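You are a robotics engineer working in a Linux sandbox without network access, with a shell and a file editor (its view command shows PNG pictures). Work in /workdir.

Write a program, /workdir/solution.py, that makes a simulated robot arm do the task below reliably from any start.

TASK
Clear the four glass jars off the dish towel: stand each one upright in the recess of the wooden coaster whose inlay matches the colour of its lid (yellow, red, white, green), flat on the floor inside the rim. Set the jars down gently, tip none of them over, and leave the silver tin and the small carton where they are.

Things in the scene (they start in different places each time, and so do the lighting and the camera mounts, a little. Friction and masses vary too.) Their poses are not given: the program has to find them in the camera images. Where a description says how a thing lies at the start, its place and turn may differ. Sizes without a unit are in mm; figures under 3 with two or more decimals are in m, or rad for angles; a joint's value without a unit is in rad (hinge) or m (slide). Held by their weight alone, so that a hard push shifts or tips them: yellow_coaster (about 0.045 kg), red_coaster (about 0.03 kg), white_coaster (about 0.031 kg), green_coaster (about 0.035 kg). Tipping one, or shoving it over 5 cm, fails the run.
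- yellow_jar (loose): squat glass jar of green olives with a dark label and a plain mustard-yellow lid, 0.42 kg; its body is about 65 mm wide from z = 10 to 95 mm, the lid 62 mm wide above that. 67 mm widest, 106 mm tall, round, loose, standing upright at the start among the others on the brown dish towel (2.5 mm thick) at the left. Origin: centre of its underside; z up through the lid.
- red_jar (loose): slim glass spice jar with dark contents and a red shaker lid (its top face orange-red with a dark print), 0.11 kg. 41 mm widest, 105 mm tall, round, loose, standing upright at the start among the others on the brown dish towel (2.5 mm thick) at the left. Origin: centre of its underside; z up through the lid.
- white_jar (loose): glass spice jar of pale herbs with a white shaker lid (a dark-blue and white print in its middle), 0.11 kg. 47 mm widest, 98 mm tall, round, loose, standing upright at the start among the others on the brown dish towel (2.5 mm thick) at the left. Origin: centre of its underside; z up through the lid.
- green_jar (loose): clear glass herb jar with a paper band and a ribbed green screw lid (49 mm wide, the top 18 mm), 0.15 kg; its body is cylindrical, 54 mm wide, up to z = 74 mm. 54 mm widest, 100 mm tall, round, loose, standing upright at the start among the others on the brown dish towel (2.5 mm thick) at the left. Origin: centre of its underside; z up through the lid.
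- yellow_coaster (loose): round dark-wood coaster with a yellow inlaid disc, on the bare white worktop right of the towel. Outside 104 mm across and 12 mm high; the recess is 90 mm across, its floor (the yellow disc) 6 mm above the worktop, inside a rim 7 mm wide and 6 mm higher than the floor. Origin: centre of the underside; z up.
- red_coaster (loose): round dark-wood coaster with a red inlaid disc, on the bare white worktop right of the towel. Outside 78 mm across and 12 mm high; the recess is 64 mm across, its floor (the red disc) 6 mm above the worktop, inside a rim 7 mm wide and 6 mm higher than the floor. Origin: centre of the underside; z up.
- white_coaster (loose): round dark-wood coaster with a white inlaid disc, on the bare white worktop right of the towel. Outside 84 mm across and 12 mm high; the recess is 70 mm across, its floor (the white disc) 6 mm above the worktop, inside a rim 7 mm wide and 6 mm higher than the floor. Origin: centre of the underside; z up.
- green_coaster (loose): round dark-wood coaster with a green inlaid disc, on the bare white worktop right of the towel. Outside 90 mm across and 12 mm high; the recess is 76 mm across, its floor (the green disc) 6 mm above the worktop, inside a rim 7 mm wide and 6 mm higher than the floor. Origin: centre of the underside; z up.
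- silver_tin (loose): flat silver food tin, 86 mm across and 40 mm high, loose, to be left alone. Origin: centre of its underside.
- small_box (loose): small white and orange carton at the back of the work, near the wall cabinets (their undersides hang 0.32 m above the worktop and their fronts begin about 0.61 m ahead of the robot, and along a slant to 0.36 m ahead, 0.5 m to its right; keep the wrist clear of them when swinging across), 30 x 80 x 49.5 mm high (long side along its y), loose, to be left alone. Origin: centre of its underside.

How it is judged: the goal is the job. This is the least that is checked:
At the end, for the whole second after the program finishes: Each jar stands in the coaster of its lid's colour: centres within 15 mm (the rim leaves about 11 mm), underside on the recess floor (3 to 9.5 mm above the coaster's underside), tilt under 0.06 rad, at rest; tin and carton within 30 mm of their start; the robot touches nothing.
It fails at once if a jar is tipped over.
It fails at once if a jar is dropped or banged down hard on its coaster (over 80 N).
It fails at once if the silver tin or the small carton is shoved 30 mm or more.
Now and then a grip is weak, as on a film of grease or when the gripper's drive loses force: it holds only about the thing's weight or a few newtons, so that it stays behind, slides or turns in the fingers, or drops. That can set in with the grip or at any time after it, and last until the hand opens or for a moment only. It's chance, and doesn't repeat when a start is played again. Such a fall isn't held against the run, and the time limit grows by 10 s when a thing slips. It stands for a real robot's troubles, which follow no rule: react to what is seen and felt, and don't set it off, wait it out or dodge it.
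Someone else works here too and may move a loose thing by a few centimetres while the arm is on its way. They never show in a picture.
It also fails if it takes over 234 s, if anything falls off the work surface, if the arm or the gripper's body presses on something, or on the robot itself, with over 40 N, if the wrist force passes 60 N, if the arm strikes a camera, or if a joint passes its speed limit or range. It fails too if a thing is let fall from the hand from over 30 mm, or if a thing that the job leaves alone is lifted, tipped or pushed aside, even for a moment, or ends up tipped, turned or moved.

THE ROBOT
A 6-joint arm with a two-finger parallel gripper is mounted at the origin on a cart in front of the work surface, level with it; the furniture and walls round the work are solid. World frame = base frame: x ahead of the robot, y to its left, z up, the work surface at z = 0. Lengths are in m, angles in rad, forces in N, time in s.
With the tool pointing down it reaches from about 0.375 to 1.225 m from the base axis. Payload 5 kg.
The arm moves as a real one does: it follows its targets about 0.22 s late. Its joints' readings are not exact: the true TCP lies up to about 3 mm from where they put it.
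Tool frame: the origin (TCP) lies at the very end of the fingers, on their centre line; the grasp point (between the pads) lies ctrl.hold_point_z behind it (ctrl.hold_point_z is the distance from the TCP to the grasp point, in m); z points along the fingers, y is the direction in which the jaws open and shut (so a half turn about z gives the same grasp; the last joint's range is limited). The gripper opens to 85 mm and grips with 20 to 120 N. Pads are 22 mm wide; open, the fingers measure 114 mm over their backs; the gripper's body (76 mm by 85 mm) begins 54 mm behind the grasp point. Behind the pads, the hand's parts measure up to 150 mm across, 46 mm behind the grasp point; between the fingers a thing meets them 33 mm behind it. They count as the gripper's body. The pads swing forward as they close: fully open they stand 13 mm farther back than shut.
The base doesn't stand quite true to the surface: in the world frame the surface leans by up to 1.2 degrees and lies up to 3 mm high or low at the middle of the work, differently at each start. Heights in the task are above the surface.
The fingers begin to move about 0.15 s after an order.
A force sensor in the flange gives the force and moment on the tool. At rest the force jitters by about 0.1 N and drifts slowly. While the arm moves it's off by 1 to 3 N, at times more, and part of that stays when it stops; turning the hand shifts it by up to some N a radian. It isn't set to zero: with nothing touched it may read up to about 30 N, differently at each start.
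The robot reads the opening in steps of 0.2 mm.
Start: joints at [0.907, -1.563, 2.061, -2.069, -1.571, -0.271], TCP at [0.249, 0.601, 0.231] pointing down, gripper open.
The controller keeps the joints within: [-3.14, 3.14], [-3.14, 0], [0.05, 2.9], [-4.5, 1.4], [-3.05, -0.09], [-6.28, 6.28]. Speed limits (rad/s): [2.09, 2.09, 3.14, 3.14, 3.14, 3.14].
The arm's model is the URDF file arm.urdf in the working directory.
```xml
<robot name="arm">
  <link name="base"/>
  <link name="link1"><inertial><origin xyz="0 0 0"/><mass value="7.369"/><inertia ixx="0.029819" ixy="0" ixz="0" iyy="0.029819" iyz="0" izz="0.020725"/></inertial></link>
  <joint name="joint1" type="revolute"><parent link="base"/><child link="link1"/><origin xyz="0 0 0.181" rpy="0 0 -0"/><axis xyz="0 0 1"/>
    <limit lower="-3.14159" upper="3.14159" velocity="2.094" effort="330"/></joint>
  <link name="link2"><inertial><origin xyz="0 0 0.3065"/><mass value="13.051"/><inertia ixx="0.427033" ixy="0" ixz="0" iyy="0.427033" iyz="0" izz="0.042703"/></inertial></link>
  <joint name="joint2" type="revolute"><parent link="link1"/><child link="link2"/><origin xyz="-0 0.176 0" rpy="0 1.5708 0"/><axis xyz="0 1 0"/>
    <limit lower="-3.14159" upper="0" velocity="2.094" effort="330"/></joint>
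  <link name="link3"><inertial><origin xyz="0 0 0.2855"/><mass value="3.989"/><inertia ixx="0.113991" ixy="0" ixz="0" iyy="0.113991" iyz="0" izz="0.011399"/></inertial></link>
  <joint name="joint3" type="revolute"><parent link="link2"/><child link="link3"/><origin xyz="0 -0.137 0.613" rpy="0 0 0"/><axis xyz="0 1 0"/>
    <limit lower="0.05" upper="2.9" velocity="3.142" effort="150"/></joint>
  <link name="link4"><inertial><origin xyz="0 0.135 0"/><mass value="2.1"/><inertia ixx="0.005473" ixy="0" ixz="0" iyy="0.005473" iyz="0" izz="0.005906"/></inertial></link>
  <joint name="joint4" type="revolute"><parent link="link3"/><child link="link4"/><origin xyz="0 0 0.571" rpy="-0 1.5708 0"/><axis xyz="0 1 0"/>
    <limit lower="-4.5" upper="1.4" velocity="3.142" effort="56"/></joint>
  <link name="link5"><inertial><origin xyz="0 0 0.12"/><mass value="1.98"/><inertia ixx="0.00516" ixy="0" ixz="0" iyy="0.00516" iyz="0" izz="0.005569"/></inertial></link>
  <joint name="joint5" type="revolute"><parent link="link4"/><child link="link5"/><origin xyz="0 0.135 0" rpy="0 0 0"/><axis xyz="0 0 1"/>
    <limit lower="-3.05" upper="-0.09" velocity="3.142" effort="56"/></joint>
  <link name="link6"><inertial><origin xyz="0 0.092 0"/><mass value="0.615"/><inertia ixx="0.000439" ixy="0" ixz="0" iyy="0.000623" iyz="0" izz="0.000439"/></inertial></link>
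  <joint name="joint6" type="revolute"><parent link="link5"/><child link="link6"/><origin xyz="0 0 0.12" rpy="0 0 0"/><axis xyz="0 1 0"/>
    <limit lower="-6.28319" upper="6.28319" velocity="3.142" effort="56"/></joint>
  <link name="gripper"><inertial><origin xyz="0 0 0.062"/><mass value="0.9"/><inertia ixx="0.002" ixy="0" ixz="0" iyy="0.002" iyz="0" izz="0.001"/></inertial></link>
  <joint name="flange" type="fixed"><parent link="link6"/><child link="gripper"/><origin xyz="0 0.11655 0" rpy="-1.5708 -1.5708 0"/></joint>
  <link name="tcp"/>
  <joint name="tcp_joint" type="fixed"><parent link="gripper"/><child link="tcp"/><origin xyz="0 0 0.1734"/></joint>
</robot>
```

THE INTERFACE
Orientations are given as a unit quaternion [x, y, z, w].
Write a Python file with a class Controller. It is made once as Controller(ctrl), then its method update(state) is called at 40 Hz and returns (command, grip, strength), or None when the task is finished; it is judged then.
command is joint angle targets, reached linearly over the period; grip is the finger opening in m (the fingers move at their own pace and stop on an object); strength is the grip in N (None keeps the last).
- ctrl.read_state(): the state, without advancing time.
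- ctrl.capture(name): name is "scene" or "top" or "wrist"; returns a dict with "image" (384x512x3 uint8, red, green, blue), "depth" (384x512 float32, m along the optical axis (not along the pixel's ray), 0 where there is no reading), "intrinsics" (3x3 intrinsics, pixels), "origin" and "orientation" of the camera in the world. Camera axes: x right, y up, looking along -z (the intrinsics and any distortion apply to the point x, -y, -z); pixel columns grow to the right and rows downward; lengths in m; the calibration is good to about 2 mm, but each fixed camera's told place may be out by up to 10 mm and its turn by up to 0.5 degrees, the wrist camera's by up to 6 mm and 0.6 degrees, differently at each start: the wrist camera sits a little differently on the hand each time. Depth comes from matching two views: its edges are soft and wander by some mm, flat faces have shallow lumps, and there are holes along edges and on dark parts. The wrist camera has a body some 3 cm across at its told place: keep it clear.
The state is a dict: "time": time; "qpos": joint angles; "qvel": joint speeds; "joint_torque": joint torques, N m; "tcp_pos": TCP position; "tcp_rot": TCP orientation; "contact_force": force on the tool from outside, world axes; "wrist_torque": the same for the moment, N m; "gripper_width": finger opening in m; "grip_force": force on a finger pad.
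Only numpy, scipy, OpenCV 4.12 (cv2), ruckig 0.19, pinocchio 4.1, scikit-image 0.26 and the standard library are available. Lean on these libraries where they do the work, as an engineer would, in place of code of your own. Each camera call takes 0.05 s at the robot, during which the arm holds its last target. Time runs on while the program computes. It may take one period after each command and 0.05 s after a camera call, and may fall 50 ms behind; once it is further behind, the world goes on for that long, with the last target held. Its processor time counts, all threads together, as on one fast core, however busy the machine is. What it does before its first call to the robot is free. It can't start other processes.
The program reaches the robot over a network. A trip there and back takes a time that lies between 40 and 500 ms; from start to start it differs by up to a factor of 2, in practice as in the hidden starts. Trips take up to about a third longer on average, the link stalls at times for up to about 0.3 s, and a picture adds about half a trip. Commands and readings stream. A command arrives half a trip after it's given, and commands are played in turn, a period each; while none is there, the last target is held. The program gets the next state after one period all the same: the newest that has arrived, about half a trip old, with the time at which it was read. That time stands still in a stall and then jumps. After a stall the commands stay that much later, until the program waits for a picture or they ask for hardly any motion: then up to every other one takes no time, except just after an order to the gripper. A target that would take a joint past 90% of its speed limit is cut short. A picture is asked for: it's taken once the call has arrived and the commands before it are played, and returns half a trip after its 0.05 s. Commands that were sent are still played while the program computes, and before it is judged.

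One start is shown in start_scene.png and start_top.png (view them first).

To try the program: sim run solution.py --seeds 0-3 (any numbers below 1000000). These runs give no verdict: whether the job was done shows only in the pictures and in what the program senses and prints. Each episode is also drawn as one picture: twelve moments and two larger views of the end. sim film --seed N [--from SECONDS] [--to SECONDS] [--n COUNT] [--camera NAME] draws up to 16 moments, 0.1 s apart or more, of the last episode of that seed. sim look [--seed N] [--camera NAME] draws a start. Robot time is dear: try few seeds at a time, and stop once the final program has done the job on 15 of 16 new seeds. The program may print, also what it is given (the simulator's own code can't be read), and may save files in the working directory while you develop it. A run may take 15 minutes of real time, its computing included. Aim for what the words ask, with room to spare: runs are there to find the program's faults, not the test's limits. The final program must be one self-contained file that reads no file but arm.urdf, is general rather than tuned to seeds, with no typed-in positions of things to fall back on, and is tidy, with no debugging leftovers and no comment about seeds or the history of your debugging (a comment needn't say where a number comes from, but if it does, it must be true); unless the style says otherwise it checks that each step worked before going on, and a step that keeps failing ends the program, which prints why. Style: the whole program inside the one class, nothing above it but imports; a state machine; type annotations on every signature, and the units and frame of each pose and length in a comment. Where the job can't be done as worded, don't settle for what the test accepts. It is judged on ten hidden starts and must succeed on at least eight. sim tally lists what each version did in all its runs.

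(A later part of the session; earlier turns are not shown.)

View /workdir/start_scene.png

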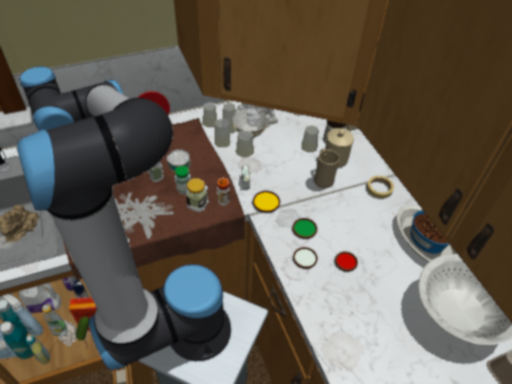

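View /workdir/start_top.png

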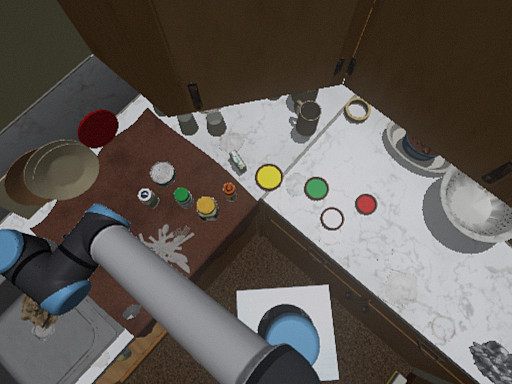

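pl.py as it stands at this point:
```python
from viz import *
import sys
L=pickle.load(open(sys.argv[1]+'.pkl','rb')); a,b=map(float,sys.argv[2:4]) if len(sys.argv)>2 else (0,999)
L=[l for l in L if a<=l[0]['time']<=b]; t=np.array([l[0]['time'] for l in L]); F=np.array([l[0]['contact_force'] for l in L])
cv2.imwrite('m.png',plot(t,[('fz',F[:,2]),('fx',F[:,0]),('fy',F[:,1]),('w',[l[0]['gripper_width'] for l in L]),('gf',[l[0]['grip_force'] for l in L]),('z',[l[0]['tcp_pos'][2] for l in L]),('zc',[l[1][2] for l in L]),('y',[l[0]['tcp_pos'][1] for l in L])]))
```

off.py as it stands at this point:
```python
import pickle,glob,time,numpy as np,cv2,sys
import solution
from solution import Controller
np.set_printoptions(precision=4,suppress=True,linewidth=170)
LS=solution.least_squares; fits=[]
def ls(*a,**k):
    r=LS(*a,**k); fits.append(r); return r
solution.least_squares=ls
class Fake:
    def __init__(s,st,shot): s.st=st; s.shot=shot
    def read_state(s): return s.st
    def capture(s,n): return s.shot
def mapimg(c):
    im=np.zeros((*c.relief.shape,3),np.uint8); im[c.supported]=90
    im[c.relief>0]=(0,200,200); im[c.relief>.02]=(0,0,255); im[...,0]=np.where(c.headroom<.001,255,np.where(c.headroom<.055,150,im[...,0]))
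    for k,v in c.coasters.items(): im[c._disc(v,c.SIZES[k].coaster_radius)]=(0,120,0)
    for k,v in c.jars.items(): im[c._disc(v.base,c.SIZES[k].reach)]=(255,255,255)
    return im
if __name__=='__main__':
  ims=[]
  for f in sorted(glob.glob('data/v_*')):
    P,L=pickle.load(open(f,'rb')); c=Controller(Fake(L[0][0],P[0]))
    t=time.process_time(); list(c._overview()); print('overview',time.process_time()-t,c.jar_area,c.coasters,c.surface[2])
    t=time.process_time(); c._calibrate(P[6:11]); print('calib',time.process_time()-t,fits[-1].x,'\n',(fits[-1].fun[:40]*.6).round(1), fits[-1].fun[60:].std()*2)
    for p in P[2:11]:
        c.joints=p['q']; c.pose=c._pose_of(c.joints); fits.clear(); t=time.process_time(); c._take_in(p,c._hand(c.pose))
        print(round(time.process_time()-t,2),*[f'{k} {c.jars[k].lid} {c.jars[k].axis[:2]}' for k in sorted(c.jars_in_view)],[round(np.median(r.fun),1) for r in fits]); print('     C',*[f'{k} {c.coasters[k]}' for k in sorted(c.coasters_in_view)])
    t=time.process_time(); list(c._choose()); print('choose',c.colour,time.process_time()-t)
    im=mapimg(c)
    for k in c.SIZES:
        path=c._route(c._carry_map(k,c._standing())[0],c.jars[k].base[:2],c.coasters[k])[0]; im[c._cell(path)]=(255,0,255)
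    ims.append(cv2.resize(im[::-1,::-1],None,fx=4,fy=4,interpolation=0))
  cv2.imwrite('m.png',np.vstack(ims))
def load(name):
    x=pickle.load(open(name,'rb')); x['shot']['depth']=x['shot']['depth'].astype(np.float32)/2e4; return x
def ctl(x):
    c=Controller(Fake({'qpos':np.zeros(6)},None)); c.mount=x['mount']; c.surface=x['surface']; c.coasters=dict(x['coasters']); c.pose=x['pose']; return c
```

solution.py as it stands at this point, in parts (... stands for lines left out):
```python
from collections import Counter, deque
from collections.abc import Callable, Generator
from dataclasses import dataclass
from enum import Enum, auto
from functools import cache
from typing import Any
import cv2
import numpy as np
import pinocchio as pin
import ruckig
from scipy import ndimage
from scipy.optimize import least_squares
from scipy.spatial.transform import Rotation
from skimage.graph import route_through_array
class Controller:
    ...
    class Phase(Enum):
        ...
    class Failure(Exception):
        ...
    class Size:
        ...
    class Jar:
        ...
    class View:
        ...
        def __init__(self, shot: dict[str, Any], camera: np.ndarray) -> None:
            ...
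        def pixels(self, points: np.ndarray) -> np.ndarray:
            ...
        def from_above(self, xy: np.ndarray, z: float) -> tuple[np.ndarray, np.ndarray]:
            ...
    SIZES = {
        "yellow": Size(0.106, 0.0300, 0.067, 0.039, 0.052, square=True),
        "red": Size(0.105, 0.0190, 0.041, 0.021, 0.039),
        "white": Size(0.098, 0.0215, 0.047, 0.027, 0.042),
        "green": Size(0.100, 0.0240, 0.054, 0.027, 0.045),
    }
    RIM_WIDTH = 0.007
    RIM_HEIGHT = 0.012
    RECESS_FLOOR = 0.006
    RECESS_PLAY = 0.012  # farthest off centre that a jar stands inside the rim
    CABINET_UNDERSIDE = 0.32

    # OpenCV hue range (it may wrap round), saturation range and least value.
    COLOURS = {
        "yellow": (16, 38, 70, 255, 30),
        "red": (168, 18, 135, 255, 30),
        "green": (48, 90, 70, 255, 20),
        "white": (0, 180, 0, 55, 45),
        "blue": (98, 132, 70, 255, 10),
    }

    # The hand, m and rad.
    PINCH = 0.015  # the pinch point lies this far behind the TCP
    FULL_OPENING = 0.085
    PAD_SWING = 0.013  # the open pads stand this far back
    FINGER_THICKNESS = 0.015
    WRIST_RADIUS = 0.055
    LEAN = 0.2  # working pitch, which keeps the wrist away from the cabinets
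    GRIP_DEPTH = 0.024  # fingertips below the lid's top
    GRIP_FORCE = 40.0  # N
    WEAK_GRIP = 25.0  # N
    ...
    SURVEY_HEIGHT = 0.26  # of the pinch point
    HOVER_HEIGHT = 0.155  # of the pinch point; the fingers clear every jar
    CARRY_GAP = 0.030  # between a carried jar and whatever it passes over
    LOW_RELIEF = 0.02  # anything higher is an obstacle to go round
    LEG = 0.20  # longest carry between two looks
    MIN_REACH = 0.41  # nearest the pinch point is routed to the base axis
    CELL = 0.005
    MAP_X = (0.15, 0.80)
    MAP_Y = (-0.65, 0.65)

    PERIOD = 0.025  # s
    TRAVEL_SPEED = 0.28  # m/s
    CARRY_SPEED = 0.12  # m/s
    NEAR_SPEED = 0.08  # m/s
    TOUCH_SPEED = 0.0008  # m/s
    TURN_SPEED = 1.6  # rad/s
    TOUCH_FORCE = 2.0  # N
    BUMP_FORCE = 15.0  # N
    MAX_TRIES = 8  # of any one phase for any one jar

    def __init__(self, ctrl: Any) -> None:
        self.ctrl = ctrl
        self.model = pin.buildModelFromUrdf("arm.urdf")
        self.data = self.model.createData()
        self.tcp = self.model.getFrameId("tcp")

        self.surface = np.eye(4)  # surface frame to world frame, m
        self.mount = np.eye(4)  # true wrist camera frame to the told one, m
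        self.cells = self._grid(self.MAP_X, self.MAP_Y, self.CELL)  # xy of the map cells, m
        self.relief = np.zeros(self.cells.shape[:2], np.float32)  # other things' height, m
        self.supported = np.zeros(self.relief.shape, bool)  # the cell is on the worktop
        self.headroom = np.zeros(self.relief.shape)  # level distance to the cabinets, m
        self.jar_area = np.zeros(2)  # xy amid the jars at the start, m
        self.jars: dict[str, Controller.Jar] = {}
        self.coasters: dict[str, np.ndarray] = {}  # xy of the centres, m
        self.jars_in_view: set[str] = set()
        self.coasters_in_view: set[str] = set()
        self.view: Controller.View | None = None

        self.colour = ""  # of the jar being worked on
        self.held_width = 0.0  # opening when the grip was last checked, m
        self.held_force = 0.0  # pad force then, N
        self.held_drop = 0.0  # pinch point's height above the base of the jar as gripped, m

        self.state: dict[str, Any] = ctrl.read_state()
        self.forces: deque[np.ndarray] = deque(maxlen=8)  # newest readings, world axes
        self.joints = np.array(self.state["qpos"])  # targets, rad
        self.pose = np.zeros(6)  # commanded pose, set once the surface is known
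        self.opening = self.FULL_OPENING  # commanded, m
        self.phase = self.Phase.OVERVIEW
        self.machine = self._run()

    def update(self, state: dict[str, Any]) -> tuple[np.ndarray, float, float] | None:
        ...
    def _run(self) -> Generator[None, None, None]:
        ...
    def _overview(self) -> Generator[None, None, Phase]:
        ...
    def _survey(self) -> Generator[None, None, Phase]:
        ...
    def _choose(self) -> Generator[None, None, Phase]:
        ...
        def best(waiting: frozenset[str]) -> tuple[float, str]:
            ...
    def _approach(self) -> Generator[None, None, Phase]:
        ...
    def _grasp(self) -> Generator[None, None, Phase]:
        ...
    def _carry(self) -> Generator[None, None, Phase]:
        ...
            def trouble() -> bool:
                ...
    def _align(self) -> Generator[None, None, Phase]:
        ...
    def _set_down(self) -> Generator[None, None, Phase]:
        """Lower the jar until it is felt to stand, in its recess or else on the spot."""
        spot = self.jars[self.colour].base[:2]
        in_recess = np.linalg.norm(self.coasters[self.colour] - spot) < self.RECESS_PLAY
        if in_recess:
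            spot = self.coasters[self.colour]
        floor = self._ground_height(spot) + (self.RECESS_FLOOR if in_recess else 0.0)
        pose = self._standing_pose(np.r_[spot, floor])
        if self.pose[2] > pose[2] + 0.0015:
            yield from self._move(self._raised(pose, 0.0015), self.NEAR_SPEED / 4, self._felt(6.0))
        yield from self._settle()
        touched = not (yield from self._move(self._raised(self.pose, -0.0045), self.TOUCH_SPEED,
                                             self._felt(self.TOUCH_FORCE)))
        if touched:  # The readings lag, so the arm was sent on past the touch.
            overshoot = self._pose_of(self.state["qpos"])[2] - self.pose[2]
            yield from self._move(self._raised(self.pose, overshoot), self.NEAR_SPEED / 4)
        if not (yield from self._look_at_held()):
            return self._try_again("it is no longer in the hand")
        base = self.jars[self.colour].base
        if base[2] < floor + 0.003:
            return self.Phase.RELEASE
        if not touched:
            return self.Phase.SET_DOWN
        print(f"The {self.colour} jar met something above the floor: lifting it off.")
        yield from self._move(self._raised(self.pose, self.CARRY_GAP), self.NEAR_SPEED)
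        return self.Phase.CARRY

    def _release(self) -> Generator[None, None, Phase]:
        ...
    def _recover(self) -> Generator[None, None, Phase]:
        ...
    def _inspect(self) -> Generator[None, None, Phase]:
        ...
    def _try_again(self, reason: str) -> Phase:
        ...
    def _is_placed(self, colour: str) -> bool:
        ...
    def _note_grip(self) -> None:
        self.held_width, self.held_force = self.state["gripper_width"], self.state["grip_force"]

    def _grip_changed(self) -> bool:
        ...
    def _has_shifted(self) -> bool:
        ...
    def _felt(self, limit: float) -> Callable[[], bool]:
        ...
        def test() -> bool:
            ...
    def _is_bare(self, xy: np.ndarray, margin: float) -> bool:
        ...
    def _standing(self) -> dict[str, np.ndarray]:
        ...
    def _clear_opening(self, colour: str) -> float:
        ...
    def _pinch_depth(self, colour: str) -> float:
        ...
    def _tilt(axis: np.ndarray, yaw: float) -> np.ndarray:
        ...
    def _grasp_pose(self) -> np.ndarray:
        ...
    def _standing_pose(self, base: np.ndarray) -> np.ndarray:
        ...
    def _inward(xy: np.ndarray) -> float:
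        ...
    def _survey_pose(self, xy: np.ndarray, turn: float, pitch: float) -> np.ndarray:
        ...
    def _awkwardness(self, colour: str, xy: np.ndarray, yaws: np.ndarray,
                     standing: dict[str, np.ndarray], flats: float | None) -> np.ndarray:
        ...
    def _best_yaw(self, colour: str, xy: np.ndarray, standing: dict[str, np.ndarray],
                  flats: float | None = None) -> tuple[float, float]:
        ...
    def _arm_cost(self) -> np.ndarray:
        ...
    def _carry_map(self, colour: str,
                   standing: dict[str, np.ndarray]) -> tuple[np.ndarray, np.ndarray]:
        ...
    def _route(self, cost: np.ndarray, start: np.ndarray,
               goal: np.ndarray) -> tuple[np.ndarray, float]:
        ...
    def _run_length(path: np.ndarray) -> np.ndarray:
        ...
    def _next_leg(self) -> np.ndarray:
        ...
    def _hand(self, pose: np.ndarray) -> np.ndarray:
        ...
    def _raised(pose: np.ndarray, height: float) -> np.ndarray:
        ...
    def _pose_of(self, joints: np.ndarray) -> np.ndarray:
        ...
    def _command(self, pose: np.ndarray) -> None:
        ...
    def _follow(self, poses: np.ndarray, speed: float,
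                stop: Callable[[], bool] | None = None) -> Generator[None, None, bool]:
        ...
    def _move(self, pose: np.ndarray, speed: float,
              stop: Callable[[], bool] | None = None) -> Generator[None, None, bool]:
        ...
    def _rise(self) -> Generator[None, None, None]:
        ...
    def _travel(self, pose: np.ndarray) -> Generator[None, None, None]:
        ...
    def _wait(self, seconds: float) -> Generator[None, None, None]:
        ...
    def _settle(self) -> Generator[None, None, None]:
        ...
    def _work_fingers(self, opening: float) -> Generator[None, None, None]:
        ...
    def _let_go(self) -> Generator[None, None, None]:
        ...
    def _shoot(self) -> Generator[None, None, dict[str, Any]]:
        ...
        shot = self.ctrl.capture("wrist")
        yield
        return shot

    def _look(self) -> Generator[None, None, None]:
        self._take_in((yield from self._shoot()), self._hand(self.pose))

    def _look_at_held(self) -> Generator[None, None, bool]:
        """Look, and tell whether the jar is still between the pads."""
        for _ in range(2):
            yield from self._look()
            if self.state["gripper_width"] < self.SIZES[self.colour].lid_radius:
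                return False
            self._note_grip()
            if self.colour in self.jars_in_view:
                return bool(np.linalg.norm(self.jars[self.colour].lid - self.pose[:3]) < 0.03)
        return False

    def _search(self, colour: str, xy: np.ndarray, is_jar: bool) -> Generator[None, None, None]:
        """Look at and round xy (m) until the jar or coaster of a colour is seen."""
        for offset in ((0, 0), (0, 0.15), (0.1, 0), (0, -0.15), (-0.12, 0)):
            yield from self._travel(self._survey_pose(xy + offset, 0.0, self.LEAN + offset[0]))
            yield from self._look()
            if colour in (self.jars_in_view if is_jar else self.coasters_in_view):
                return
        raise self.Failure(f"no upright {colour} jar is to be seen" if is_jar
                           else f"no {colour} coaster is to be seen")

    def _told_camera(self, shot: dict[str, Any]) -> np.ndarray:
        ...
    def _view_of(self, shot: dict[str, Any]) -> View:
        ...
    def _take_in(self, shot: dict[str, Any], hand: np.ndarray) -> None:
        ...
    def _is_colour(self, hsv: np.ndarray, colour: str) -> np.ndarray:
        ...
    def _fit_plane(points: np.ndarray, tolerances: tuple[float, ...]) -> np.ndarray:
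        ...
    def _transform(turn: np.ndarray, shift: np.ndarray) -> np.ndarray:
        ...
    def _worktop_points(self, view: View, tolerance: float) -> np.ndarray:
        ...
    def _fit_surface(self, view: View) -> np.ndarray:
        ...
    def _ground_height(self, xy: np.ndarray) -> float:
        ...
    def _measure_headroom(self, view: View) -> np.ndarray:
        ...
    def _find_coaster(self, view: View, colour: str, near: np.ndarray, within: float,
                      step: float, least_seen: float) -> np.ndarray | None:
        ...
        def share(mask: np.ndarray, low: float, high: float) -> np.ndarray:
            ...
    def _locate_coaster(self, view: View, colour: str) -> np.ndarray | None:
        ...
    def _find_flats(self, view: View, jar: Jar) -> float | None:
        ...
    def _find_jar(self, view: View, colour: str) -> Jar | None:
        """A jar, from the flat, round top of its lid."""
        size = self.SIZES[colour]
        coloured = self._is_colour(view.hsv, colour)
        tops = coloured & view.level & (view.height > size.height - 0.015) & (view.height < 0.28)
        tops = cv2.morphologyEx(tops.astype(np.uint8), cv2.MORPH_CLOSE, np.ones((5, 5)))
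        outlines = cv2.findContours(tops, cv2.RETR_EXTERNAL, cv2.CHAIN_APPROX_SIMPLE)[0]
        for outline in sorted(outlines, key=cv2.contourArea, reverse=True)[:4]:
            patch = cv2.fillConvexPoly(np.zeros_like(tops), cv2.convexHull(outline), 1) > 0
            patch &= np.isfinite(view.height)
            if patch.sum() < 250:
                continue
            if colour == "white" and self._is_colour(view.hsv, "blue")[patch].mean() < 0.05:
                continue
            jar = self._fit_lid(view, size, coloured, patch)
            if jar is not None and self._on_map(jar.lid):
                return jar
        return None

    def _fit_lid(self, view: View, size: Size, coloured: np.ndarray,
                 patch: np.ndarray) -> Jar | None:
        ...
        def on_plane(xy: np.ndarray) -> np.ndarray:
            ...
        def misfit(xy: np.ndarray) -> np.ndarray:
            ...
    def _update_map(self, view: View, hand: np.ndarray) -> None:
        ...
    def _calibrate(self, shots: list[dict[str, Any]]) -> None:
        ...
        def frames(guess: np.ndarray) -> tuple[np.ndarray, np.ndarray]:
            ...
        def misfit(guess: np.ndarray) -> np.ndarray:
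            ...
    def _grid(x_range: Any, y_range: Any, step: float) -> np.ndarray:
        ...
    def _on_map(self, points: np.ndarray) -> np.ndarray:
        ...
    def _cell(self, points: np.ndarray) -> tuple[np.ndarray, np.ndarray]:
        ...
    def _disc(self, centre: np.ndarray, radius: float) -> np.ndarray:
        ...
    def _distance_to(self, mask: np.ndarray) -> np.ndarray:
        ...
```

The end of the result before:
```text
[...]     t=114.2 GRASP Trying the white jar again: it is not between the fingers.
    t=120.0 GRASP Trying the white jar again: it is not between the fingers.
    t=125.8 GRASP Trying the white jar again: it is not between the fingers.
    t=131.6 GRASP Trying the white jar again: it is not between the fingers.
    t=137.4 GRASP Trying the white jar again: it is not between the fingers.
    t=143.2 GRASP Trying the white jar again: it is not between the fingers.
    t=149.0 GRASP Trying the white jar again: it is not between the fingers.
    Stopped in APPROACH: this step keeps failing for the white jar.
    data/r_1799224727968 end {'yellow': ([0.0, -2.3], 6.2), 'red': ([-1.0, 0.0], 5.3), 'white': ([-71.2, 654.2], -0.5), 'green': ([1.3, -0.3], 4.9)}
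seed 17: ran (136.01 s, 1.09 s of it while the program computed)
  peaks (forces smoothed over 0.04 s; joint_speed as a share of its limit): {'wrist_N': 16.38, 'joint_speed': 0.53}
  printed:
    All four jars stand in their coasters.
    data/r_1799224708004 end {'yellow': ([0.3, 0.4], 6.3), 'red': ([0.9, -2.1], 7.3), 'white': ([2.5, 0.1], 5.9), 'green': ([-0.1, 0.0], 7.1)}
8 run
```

```bash
cd /workdir; cut -c1-190 data/r_1799224524491.txt; awk '$1>100 && $1<116' data/r_1799224727968.txt | cut -c1-190; OMP_NUM_THREADS=1 python replay.py 8 | grep -v 'jump coaster [012] '
cat > show.py <<'E'
from off import *
ims=[]; col=sys.argv[1]
for n in sys.argv[2:]:
    x=load(f'data/r_{n}.shot'); c=ctl(x); v=c._view_of(x['shot']); im=x['shot']['image'][...,::-1].copy()
    for k,p in x['coasters'].items():
        a=np.linspace(0,6.28,20); r=c.SIZES[k].coaster_radius
        for u in v.pixels(np.c_[p[0]+r*np.cos(a),p[1]+r*np.sin(a),a*0+.012]): cv2.circle(im,tuple(u.astype(int).tolist()),1,(255,0,255))
    fits.clear(); print(n,c._find_jar(v,col),[np.percentile(f.fun,[10,50,90]) for f in fits])
    m=np.dstack([c._is_colour(v.hsv,col),v.level&(v.height>.08),c._is_colour(v.hsv,'blue')]).astype(np.uint8)*200
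    ims.append(np.vstack([im,m]))
cv2.imwrite('m.png',np.hstack(ims))
E
```

```text
   0.0 OVERVIEW 
   0.0 SURVEY 
  20.3 mount [-0.0023 -0.0035  0.0006] [-0.0028  0.0046 -0.0053] surf [ 0.0061 -0.0041  1.     -0.0018]
  20.3   look#0 pose [0.5293 0.4361 0.2614 3.8299 0.1993 0.0051] w 0.0851 Jgrwy Cr qe 0.0000
  20.3   look#1 pose [0.5293 0.4361 0.2614 3.8299 0.1993 0.0051] w 0.0851 Jgy Cgry qe 0.0000
  20.3   look#2 pose [0.5293 0.4361 0.2614 3.8299 0.1993 0.0051] w 0.0851 J Cgrwy qe 0.0000
  20.3   look#3 pose [0.5293 0.4361 0.2614 3.8299 0.1993 0.0051] w 0.0851 J Cgrwy qe 0.0000
  20.3   look#4 pose [0.5293 0.4361 0.2614 3.8299 0.1993 0.0051] w 0.0851 J Cgrwy qe 0.0000
  20.3   look#5 pose [0.5293 0.4361 0.2614 3.8299 0.1993 0.0051] w 0.0851 Jgry C qe 0.0000
  20.3 CHOOSE 
  20.9 APPROACH white
  24.0   look#6 pose [0.4694 0.1667 0.155  3.4877 0.2    0.    ] w 0.0670 Jry Cr qe 0.0000
  26.2   look#7 pose [0.47   0.165  0.26   3.4792 0.2    0.    ] w 0.0670 Jgrwy Cry qe 0.0000 lid-pinch [  -3.1    1.5 -160.4] ax [ 0.0018 -0.0115] basez 1.6 gf 0
  28.4   look#8 pose [0.4669 0.1665 0.155  3.4877 0.2    0.    ] w 0.0670 Jry Cr qe 0.0000
  30.6   look#9 pose [0.465  0.165  0.26   3.4826 0.2    0.    ] w 0.0670 Jgrwy Cry qe 0.0000 lid-pinch [   2.3    2.1 -160.4] ax [ 0.0083 -0.0091] basez 1.6 gf 0
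  32.9   look#10 pose [0.4673 0.1671 0.155  3.4877 0.2    0.    ] w 0.0670 Jry Cr qe 0.0001
  35.1   look#11 pose [0.465  0.165  0.26   3.4826 0.2    0.    ] w 0.0670 Jgrwy Cry qe 0.0000 lid-pinch [   2.5    1.4 -160.4] ax [ 0.0058 -0.0188] basez 1.6 gf 0
  37.3   look#12 pose [0.4675 0.1664 0.155  3.4877 0.2    0.    ] w 0.0670 Jry Cr qe 0.0001
  39.5   look#13 pose [0.465  0.165  0.26   3.4826 0.2    0.    ] w 0.0670 Jgrwy Cry qe 0.0000 lid-pinch [   1.5    1.  -160.4] ax [-0.0057 -0.0136] basez 1.6 gf 0
  41.7   look#14 pose [0.4665 0.166  0.155  3.4877 0.2    0.    ] w 0.0670 Jry Cr qe 0.0000
  44.0   look#15 pose [0.465  0.165  0.26   3.4826 0.2    0.    ] w 0.0670 Jgrwy Cry qe 0.0000 lid-pinch [   1.9    2.  -160.5] ax [ 0.0046 -0.0101] basez 1.5 gf 0
 102.7   look#32 pose [ 0.4256 -0.0754  0.155   2.9796  0.2     0.    ] w 0.0610 Jgr Cgrw qe 0.0000 lid-pinch [  0.2  -0.2 -44.7] ax [-0.0047  0.0111] basez 5.3 gf 0 coaster-lid [ 1. -0.]
 102.7 CHOOSE red
 102.7 APPROACH white
 106.0   look#33 pose [0.424  0.3506 0.155  3.8072 0.2    0.    ] w 0.0670 Jw C qe 0.0000 lid-pinch [  0.7   0.8 -57.5] ax [ 0.0012 -0.0037] basez -0.5 gf 0
 106.0 GRASP white
 108.5   look#34 pose [0.4247 0.3515 0.0845 3.8072 0.2    0.    ] w 0.0670 J C qe 0.0001
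 108.5 !!SLIPPED it is not between the fingers
 108.5 RECOVER white
 110.6   look#35 pose [0.4247 0.3515 0.155  3.8072 0.2    0.    ] w 0.0670 Jw C qe 0.0001 lid-pinch [ -0.3   0.3 -57.6] ax [-0.0083 -0.0057] basez -0.6 gf 0
 110.6 CHOOSE white
 110.6 APPROACH white
 111.8   look#36 pose [0.4244 0.3518 0.155  3.8072 0.2    0.    ] w 0.0670 Jw C qe 0.0000 lid-pinch [  0.3   0.1 -57.6] ax [ 0.0038 -0.0045] basez -0.6 gf 0
 111.8 GRASP white
 114.2   look#37 pose [0.4247 0.352  0.0844 3.8072 0.2    0.    ] w 0.0670 J C qe 0.0001
 114.2 !!SLIPPED it is not between the fingers
 114.2 RECOVER white
data/r_1799224470394
  jump coaster 27 green [0.0148 0.0037]
  jump coaster 33 red [-0.005   0.0012]
  jump coaster 37 red [ 0.0057 -0.0019]
  flats 0:22 1:None 6:21 7:20
  hsv green[ 68. 149.  73.][ 68. 176. 218.] red[ 11.  197.5 177. ][ 12. 201. 223.] white[ 19.   4. 113.][ 20.  17. 252.] yellow[ 20. 151. 109.][ 22. 163. 231.]
data/r_1799224478833
  flats 0:10 1:15 5:13 15:13 16:12
  hsv green[ 68. 159.  90.][ 68. 177. 198.] red[ 12. 191. 103.][ 12.  203.  216.5] white[ 34.    6.5 122. ][ 38.   8. 210.] yellow[ 22. 152. 125.][ 23. 159. 226.]
data/r_1799224517421
  jump jar 1 yellow [-0.0177 -0.0272  0.0001]
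  flats 0:38 1:37 6:37 7:37
  hsv green[ 67. 142.  74.][ 68. 169. 215.] red[ 11. 155.  90.][ 12. 202. 197.] white[30.  6. 98.][ 30.  11. 235.] yellow[ 21. 137.  90.][ 22.  158.5 201. ]
data/r_1799224524491
  miss jar 6 white APPROACH
  miss jar 8 white APPROACH
  miss jar 10 white APPROACH
  miss jar 12 white APPROACH
  miss jar 14 white APPROACH
  flats 0:30 1:30 5:None 6:30 7:28 8:31 9:29 10:30 11:29 12:30 13:29 14:30 15:30
  hsv green[ 63. 133.  84.][ 66.  158.5 183. ] red[ 11. 179. 115.][ 11. 190. 200.] white[ 21.  12. 208.][ 22.  20. 237.] yellow[ 20. 151. 182.][ 23. 154. 238.]
data/r_1799224527128
  jump coaster 15 yellow [ 0.004  -0.0021]
  flats 0:None 5:34 20:41 44:36 45:39
  hsv green[ 67. 165.  59.][ 67. 179. 112.] red[ 11. 191.  87.][ 12. 208. 219.] white[23. 14. 99.][ 24.  26. 244.] yellow[ 21. 155.  89.][ 21. 163. 226.]
data/r_1799224676763
  jump coaster 28 red [-0.0003  0.0043]
  jump coaster 29 white [-0.0013  0.0039]
  jump coaster 35 red [-0.0038  0.0063]
  jump coaster 38 red [ 0.0033 -0.0036]
  flats 0:-9 1:-11 5:None 14:-11 15:-12
  hsv green[ 66. 137.  70.][ 67. 164. 166.] red[ 10. 152. 114.][ 15. 200. 252.] white[ 15.   4. 103.][ 26.  15. 235.] yellow[ 21.  146.   94.5][ 23. 154. 235.]
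data/r_1799224708004
  jump coaster 20 red [0.0005 0.0042]
  flats 0:-20 1:-27 6:None 7:None 8:None 15:-19 16:-21 17:-21 18:-22 29:-19 30:-27 35:-19 36:-21
  hsv green[ 66. 166.  76.][ 66. 178. 214.] red[ 11. 198.  98.][ 12. 207. 222.] white[ 20.   8. 124.][ 25.  32. 253.] yellow[ 20. 147. 123.][ 24. 166. 248.]
data/r_1799224727968
  miss jar 34 white GRASP
  miss jar 37 white GRASP
  miss jar 40 white GRASP
  miss jar 43 white GRASP
  miss jar 46 white GRASP
  miss jar 49 white GRASP
  miss jar 52 white GRASP
  miss jar 55 white GRASP
  flats 0:-34 1:-32 5:-35 6:-34 7:-34
  hsv green[ 65. 128.  61.][ 68. 172. 162.] red[ 10.  156.5  99. ][ 12. 200. 224.] white[ 20.   3. 118.][ 24.  17. 235.] yellow[ 21. 137.  76.][ 23.  154.5 237. ]
```

```bash
cd /workdir; python show.py white 1799224524491_6 1799224727968_34 1799224727968_33
```

View /workdir/m.png

```text
1799224524491_6 None []
1799224727968_34 None []
1799224727968_33 Controller.Jar(lid=array([0.4247, 0.3514, 0.0975]), axis=array([ 0.0009, -0.0037,  1.    ]), base=array([ 0.4246,  0.3518, -0.0005]), flats=None) [array([-0.2682,  0.3365,  0.9371])]
```

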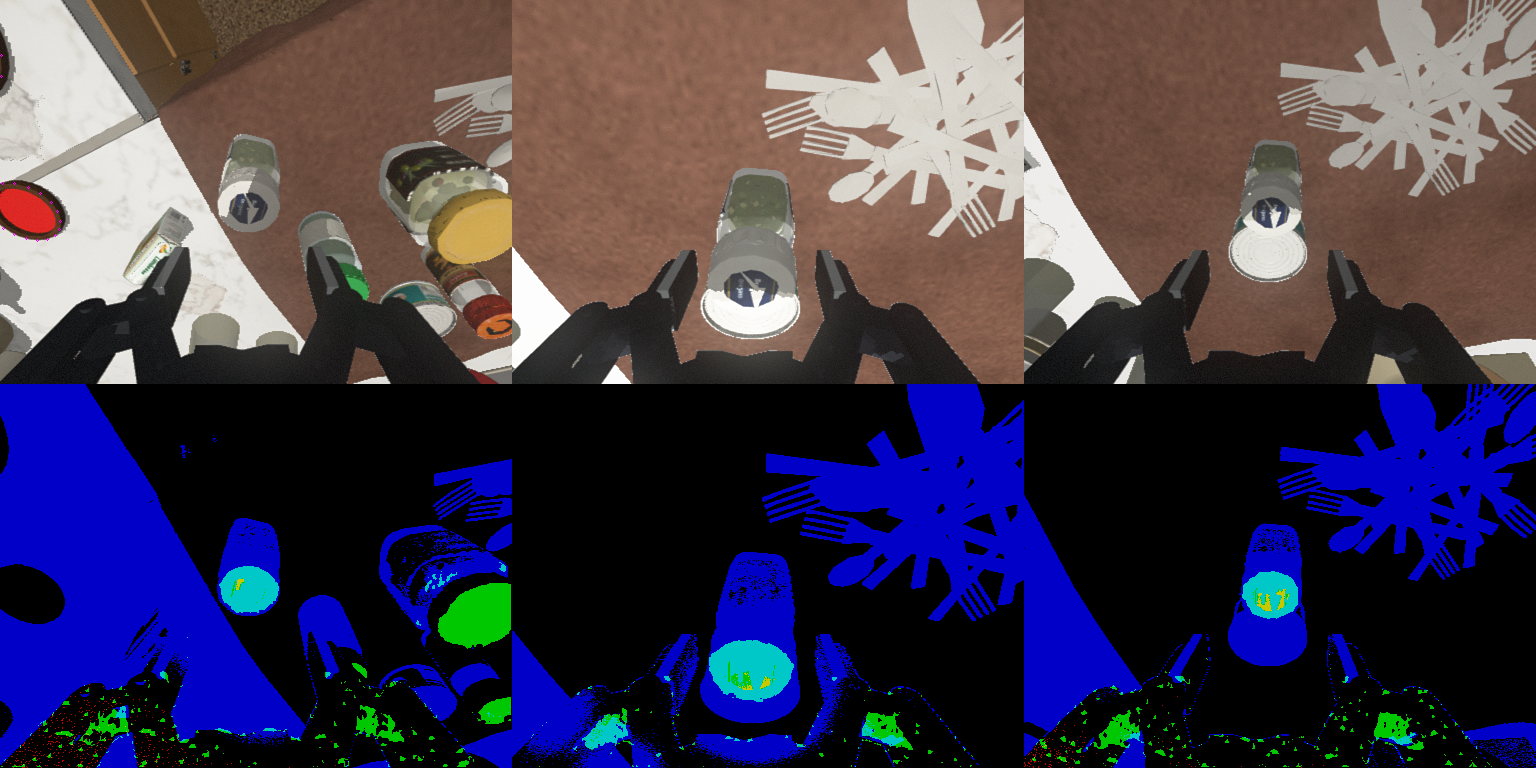

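```bash
cd /workdir; python - <<'E'
s=open('solution.py').read()
def rep(a,b,n=1):
    global s
    assert s.count(a)>=1,a
    s=s.replace(a,b)
rep('''        "blue": (98, 132, 70, 255, 10),\n''','')
rep("(168, 18, 135, 255, 30)","(168, 18, 115, 255, 30)")
rep("(16, 38, 70, 255, 30)","(16, 38, 65, 255, 30)")
rep("(48, 90, 70, 255, 20)","(48, 90, 60, 255, 20)")
rep('''            if colour == "white" and self._is_colour(view.hsv, "blue")[patch].mean() < 0.05:
                continue
''','''            dark, light = np.percentile(view.hsv[patch, 2], (5, 80))
            if colour == "white" and dark > 0.85 * light:  # Its lid has a dark print.
                continue
''')
rep("reverse=True)[:4]","reverse=True)[:6]")
rep("if jar is not None and self._on_map(jar.lid):","if jar is not None and self._on_map(jar.lid) and self.headroom[self._cell(jar.lid)] > 0:")
a=s.index("    def _look_at_held("); b=s.index("    def _search(")
s=s[:a]+'''    def _look_at_held(self) -> Generator[None, None, bool]:
        """Look, and tell whether the jar is still between the pads.

        Unless the picture shows otherwise, the jar has moved with the hand.
        """
        motion = self._hand(self.pose) @ np.linalg.inv(self._hand(self.held_pose))
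        turn, shift, jar = motion[:3, :3], motion[:3, 3], self.jars[self.colour]
        self.jars[self.colour] = self.Jar(turn @ jar.lid + shift, turn @ jar.axis,
                                          turn @ jar.base + shift)
        yield from self._look()
        self._note_grip()
        return bool(self.held_width > self.SIZES[self.colour].lid_radius
                    and np.linalg.norm(self.jars[self.colour].lid - self.pose[:3]) < 0.04)

'''+s[b:]
rep('''self.state["gripper_width"], self.state["grip_force"]
''','''self.state["gripper_width"], self.state["grip_force"]
        self.held_pose = self.pose
''')
rep("        self.held_force = 0.0  # pad force then, N\n","        self.held_force = 0.0  # pad force then, N\n        self.held_pose = np.zeros(6)  # pose then\n")
rep('''            yield from self._move(self._raised(pose, 0.0015), self.NEAR_SPEED / 4, self._felt(6.0))
''','''            seen = self.colour in self.jars_in_view  # If not, it may hang lower than reckoned.
            speed = self.LOWER_SPEED if seen else 3 * self.TOUCH_SPEED
            yield from self._move(self._raised(pose, 0.0015), speed, self._felt(6.0))
''')
rep("self.NEAR_SPEED / 4)","self.LOWER_SPEED)")
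rep("    TOUCH_SPEED =","    LOWER_SPEED = 0.02  # m/s\n    TOUCH_SPEED =")
open('solution.py','w').write(s)
E
sed -i "s/c.pose=x\['pose'\]/c.pose=x['pose']; c.headroom=np.where(c.cells[...,0]<.68,1.,0)/" off.py; sed -i "s/c._is_colour(v.hsv,'blue')/v.solid/" show.py
OMP_NUM_THREADS=1 python replay.py 12 | grep -E 'miss|jar'; for f in 1799224527128 1799224517421; do grep -B3 -A3 'SET_DOWN' data/r_$f.txt | grep -B2 -A3 -E 'look.*basez [34][0-9]' | cut -c1-200 | grep -B2 -A1 SET_DOWN; done; python pl.py data/r_1799224527128;  cp m.png m1.png; python pl.py data/r_1799224517421
```

View /workdir/m1.png

View /workdir/m.png

```text
  jump jar 8 white [-0.0807 -0.0565  0.0358]
  jump jar 9 white [ 0.0505 -0.1423 -0.0001]
  jump jar 10 white [ 0.0633 -0.1337 -0.001 ]
  jump jar 11 white [-0.0144 -0.1539  0.001 ]
  jump jar 12 white [ 0.001  -0.0008 -0.0224]
  jump jar 13 white [-0.0007 -0.0006 -0.0127]
  jump jar 15 white [-0.0205  0.4887 -0.0005]
  jump jar 17 white [-0.1714 -0.0384  0.075 ]
  jump jar 39 white [0.1671 0.5283 0.0628]
  jump jar 41 white [-0.0816 -0.2865 -0.0012]
  jump jar 42 white [-0.0854 -0.2418 -0.0616]
  jump jar 7 white [-0.1122 -0.0904 -0.0069]
  jump jar 9 white [ 0.0453 -0.2288  0.116 ]
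  jump jar 11 white [ 0.0004  0.0437 -0.0788]
  jump jar 19 white [ 0.0651  0.2749 -0.0315]
  jump jar 21 white [-0.1107 -0.0736  0.071 ]
  jump jar 23 white [ 0.1218 -0.3604 -0.0328]
  jump jar 25 white [-0.1242 -0.341  -0.    ]
  jump jar 27 white [-0.001  -0.0044 -0.0362]
  jump jar 29 white [ 0.1154  0.7783 -0.0015]
  jump jar 28 white [0.0616 0.6687 0.0664]
  jump jar 31 white [-0.1468 -0.404  -0.073 ]
  jump jar 50 white [ 0.0823 -0.2639  0.0062]
  jump jar 28 white [-0.0574  0.1559  0.0686]
  jump jar 30 white [ 0.058  -0.1543 -0.0685]
  jump jar 37 white [-0.0394  0.4879 -0.0094]
  jump jar 44 white [ 0.0402 -0.4859  0.0088]
  jump jar 9 white [ 0.1201 -0.2273  0.0369]
  jump jar 10 white [-0.0061 -0.1043 -0.0007]
  jump jar 11 white [ 0.0014 -0.001  -0.0217]
  jump jar 14 white [-0.1152  0.3334 -0.0145]
  jump jar 19 white [ 0.109  -0.3339 -0.0002]
  jump jar 20 white [ 0.0322 -0.0029 -0.0004]
  jump jar 25 white [-0.1401  0.3385  0.0006]
  jump jar 43 white [ 0.0447  0.2231 -0.0056]
  jump jar 16 white [-0.0444  0.5009 -0.0094]
  jump jar 17 white [ 0.0162 -0.0101  0.0761]
  jump jar 18 white [-0.0575 -0.1277 -0.0111]
  jump jar 19 white [-0.0604 -0.1896 -0.0249]
  jump jar 20 white [-0.0124 -0.0504  0.0272]
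  jump jar 21 white [ 0.0174  0.081  -0.0634]
  jump jar 25 white [0.1698 0.3753 0.065 ]
  jump jar 26 white [-0.1106 -0.1399  0.0043]
  jump jar 27 white [ 0.0002 -0.1432 -0.0015]
  jump jar 28 white [ 0.0379 -0.1541 -0.0003]
  jump jar 29 white [-0.0762 -0.1387 -0.0004]
  jump jar 30 white [ 0.1183 -0.005  -0.0613]
  jump jar 32 white [-0.1226 -0.1387  0.0258]
  jump jar 33 white [ 0.1241  0.1394 -0.0259]
  jump jar 35 white [-0.1396  0.4536  0.0402]
  jump jar 38 white [ 0.0807 -0.2097  0.0284]
  jump jar 39 white [ 0.0604 -0.2407 -0.0693]
  jump jar 41 white [0.0067 0.1259 0.0336]
  jump jar 42 white [-0.0077 -0.1275 -0.0336]
  jump jar 1 yellow [-0.0177 -0.0272  0.0001]
  jump jar 8 white [-0.0236 -0.2201  0.0363]
  jump jar 9 white [ 0.0515 -0.1183  0.0002]
  jump jar 10 white [-0.042  -0.1549  0.    ]
  jump jar 11 white [ 0.0948 -0.1351 -0.0004]
  jump jar 12 white [ 0.0009 -0.0022 -0.0217]
  jump jar 18 white [-0.0831  0.63   -0.0148]
  jump jar 24 white [-0.0006 -0.4388  0.0853]
  jump jar 25 white [-0.0482 -0.1846  0.0006]
  jump jar 27 white [ 0.1548 -0.0162 -0.0837]
  jump jar 43 white [0.1445 0.4364 0.0624]
  jump jar 44 white [-0.0013 -0.1409  0.0006]
  jump jar 45 white [-0.0115 -0.1605  0.0117]
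  jump jar 47 white [ 0.0246  0.0296 -0.0481]
  jump jar 49 white [-0.1557 -0.1656 -0.0263]
  jump jar 32 white [0.1008 0.5642 0.0435]
  jump jar 47 white [ 0.0575  0.0466 -0.0121]
  jump jar 48 white [-0.0047 -0.1592 -0.0007]
  jump jar 53 white [-0.1529 -0.4516 -0.0308]
  jump jar 7 red [-0.0009  0.0063  0.0028]
  jump jar 17 red [ 0.0023 -0.0051 -0.0038]
  jump jar 19 white [ 0.1006 -0.4973  0.037 ]
  jump jar 20 white [-0.0844 -0.1393  0.0001]
  jump jar 21 white [-0.1547 -0.0709 -0.0003]
  jump jar 23 white [-0.0001 -0.0028 -0.036 ]
  jump jar 37 white [-0.0817  0.4495  0.0705]
  jump jar 38 white [ 0.0057 -0.127   0.0005]
  jump jar 39 white [ 0.0399 -0.1533  0.0093]
  jump jar 40 white [ 0.0097  0.0358 -0.032 ]
  jump jar 41 white [-0.003   0.0007 -0.0168]
  jump jar 43 white [ 0.0291 -0.2043 -0.0316]
  jump jar 7 white [ 0.0778 -0.2143  0.0363]
  jump jar 8 white [-0.0779  0.2135 -0.0361]
  jump jar 15 white [-0.0011 -0.1412  0.1011]
  jump jar 16 white [-0.0003  0.0029 -0.0709]
  jump jar 17 white [-0.0072  0.0041  0.0385]
  jump jar 36 white [-0.0367  0.2658  0.0371]
  jump jar 38 white [ 0.0237 -0.0942  0.0323]
  jump jar 39 white [ 0.0138 -0.1707 -0.0697]
  jump jar 9 white [ 0.0682 -0.3154  0.0744]
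  jump jar 10 white [ 0.0252 -0.1232 -0.038 ]
  jump jar 11 white [-0.0666 -0.1359  0.0005]
  jump jar 12 white [-0.1167 -0.1181 -0.0002]
  jump jar 13 white [-0.0021 -0.0035 -0.0215]
  jump jar 14 white [ 0.0018  0.0001 -0.0147]
  jump jar 19 white [0.1498 0.3936 0.068 ]
  jump jar 25 white [-0.1053  0.2768  0.0422]
  jump jar 27 white [ 0.0444  0.0267 -0.111 ]
  jump jar 28 white [ 0.0441 -0.2781  0.0755]
  jump jar 29 white [-0.0494 -0.1692  0.0002]
  jump jar 30 white [-0.0014 -0.     -0.0222]
  jump jar 31 white [-0.0001 -0.0001 -0.0151]
  52.8 ALIGN green
  54.5   look#17 pose [ 0.4448 -0.2767  0.1066  2.5811  0.2     0.    ] w 0.0480 Jg Cgrw qe 0.0002 lid-pinch [ 0.5  1.4 13.6] ax [-0.0013  0.0012] basez 20.2 gf 39 coaster-lid [ 0.  -0.1]
  54.5 SET_DOWN green
--
--
  84.9 ALIGN white
  86.6   look#27 pose [ 0.3282 -0.336   0.1056  2.3666  0.2     0.    ] w 0.0447 Jgw Cgw qe 0.0001 lid-pinch [ 0.5  1.1 12.6] ax [0.0038 0.0024] basez 20.2 gf 41 coaster-lid [ 0.  -0.2]
  86.6 SET_DOWN white
--
--
 124.6 ALIGN red
 126.3   look#41 pose [ 0.4801 -0.0851  0.1133  2.9779  0.2     0.    ] w 0.0399 Jr Cgry qe 0.0001 lid-pinch [-0.2  1.3 11.8] ax [-0.0015  0.0273] basez 20.2 gf 41 coaster-lid [ 0.1 -2.4]
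 126.3 SET_DOWN red
--
--
 151.4 ALIGN yellow
 153.2   look#50 pose [ 0.5957 -0.0308  0.1103  3.092   0.2     0.    ] w 0.0612 Jry Cry qe 0.0004 lid-pinch [-0.2  1.2 15.8] ax [ 0.007  -0.0031] basez 20.1 gf 43 flats -2 coaster-lid [-0.8  0.4]
 153.2 SET_DOWN yellow
  38.0 ALIGN yellow
  39.8   look#12 pose [ 0.5386 -0.171   0.1102  2.8209  0.2     0.    ] w 0.0610 Jy Cgrwy qe 0.0004 lid-pinch [-0.2  1.3 16. ] ax [-0.0011  0.0008] basez 20.1 gf 44 flats -4 coaster-lid [ 0.1 -0.3]
  39.8 SET_DOWN yellow
--
--
  56.8   look#17 pose [0.3717 0.2159 0.1365 3.6474 0.2    0.    ] w 0.0399 Jr C qe 0.0001 lid-pinch [-1.   0.5 11.6] ax [-0.0125  0.0058] basez 43.1 gf 41
  58.4   look#18 pose [0.3764 0.2002 0.1354 3.5361 0.2    0.    ] w 0.0407 Jrw C qe 0.0001 lid-pinch [-0.8  0.7 11.7] ax [-0.0037 -0.0041] basez 42.1 gf 12
  58.4 SET_DOWN red
  65.1   look#19 pose [0.3764 0.2002 0.0946 3.5361 0.2    0.    ] w 0.0407 Jr C qe 0.0001 lid-pinch [-1.   0.5 12.2] ax [-0.0056 -0.0052] basez 1.8 gf 12
--
  83.9 ALIGN red
  85.6   look#27 pose [ 0.44   -0.3226  0.1132  2.5064  0.2     0.    ] w 0.0399 Jr Crwy qe 0.0001 lid-pinch [ 0.4  0.8 12. ] ax [0.0016 0.0095] basez 20.2 gf 41 coaster-lid [-0.1 -1.5]
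  85.6 SET_DOWN red
--
--
 114.7 ALIGN white
 116.4   look#37 pose [ 0.3596 -0.2451  0.1055  2.5637  0.2     0.    ] w 0.0450 Jw Cgwy qe 0.0001 lid-pinch [ 0.3  0.8 12.6] ax [-0.0105 -0.0023] basez 20.1 gf 41 coaster-lid [1.1 0.5]
 116.4 SET_DOWN white
--
--
 141.6 ALIGN green
 143.3   look#46 pose [ 0.5245 -0.0566  0.1064  2.7032  0.2     0.    ] w 0.0480 Jgy Cgy qe 0.0002 lid-pinch [ 0.3  1.1 13.8] ax [-0.0001  0.0001] basez 20.2 gf 41 coaster-lid [ 0.1 -0.2]
 143.3 SET_DOWN green
```

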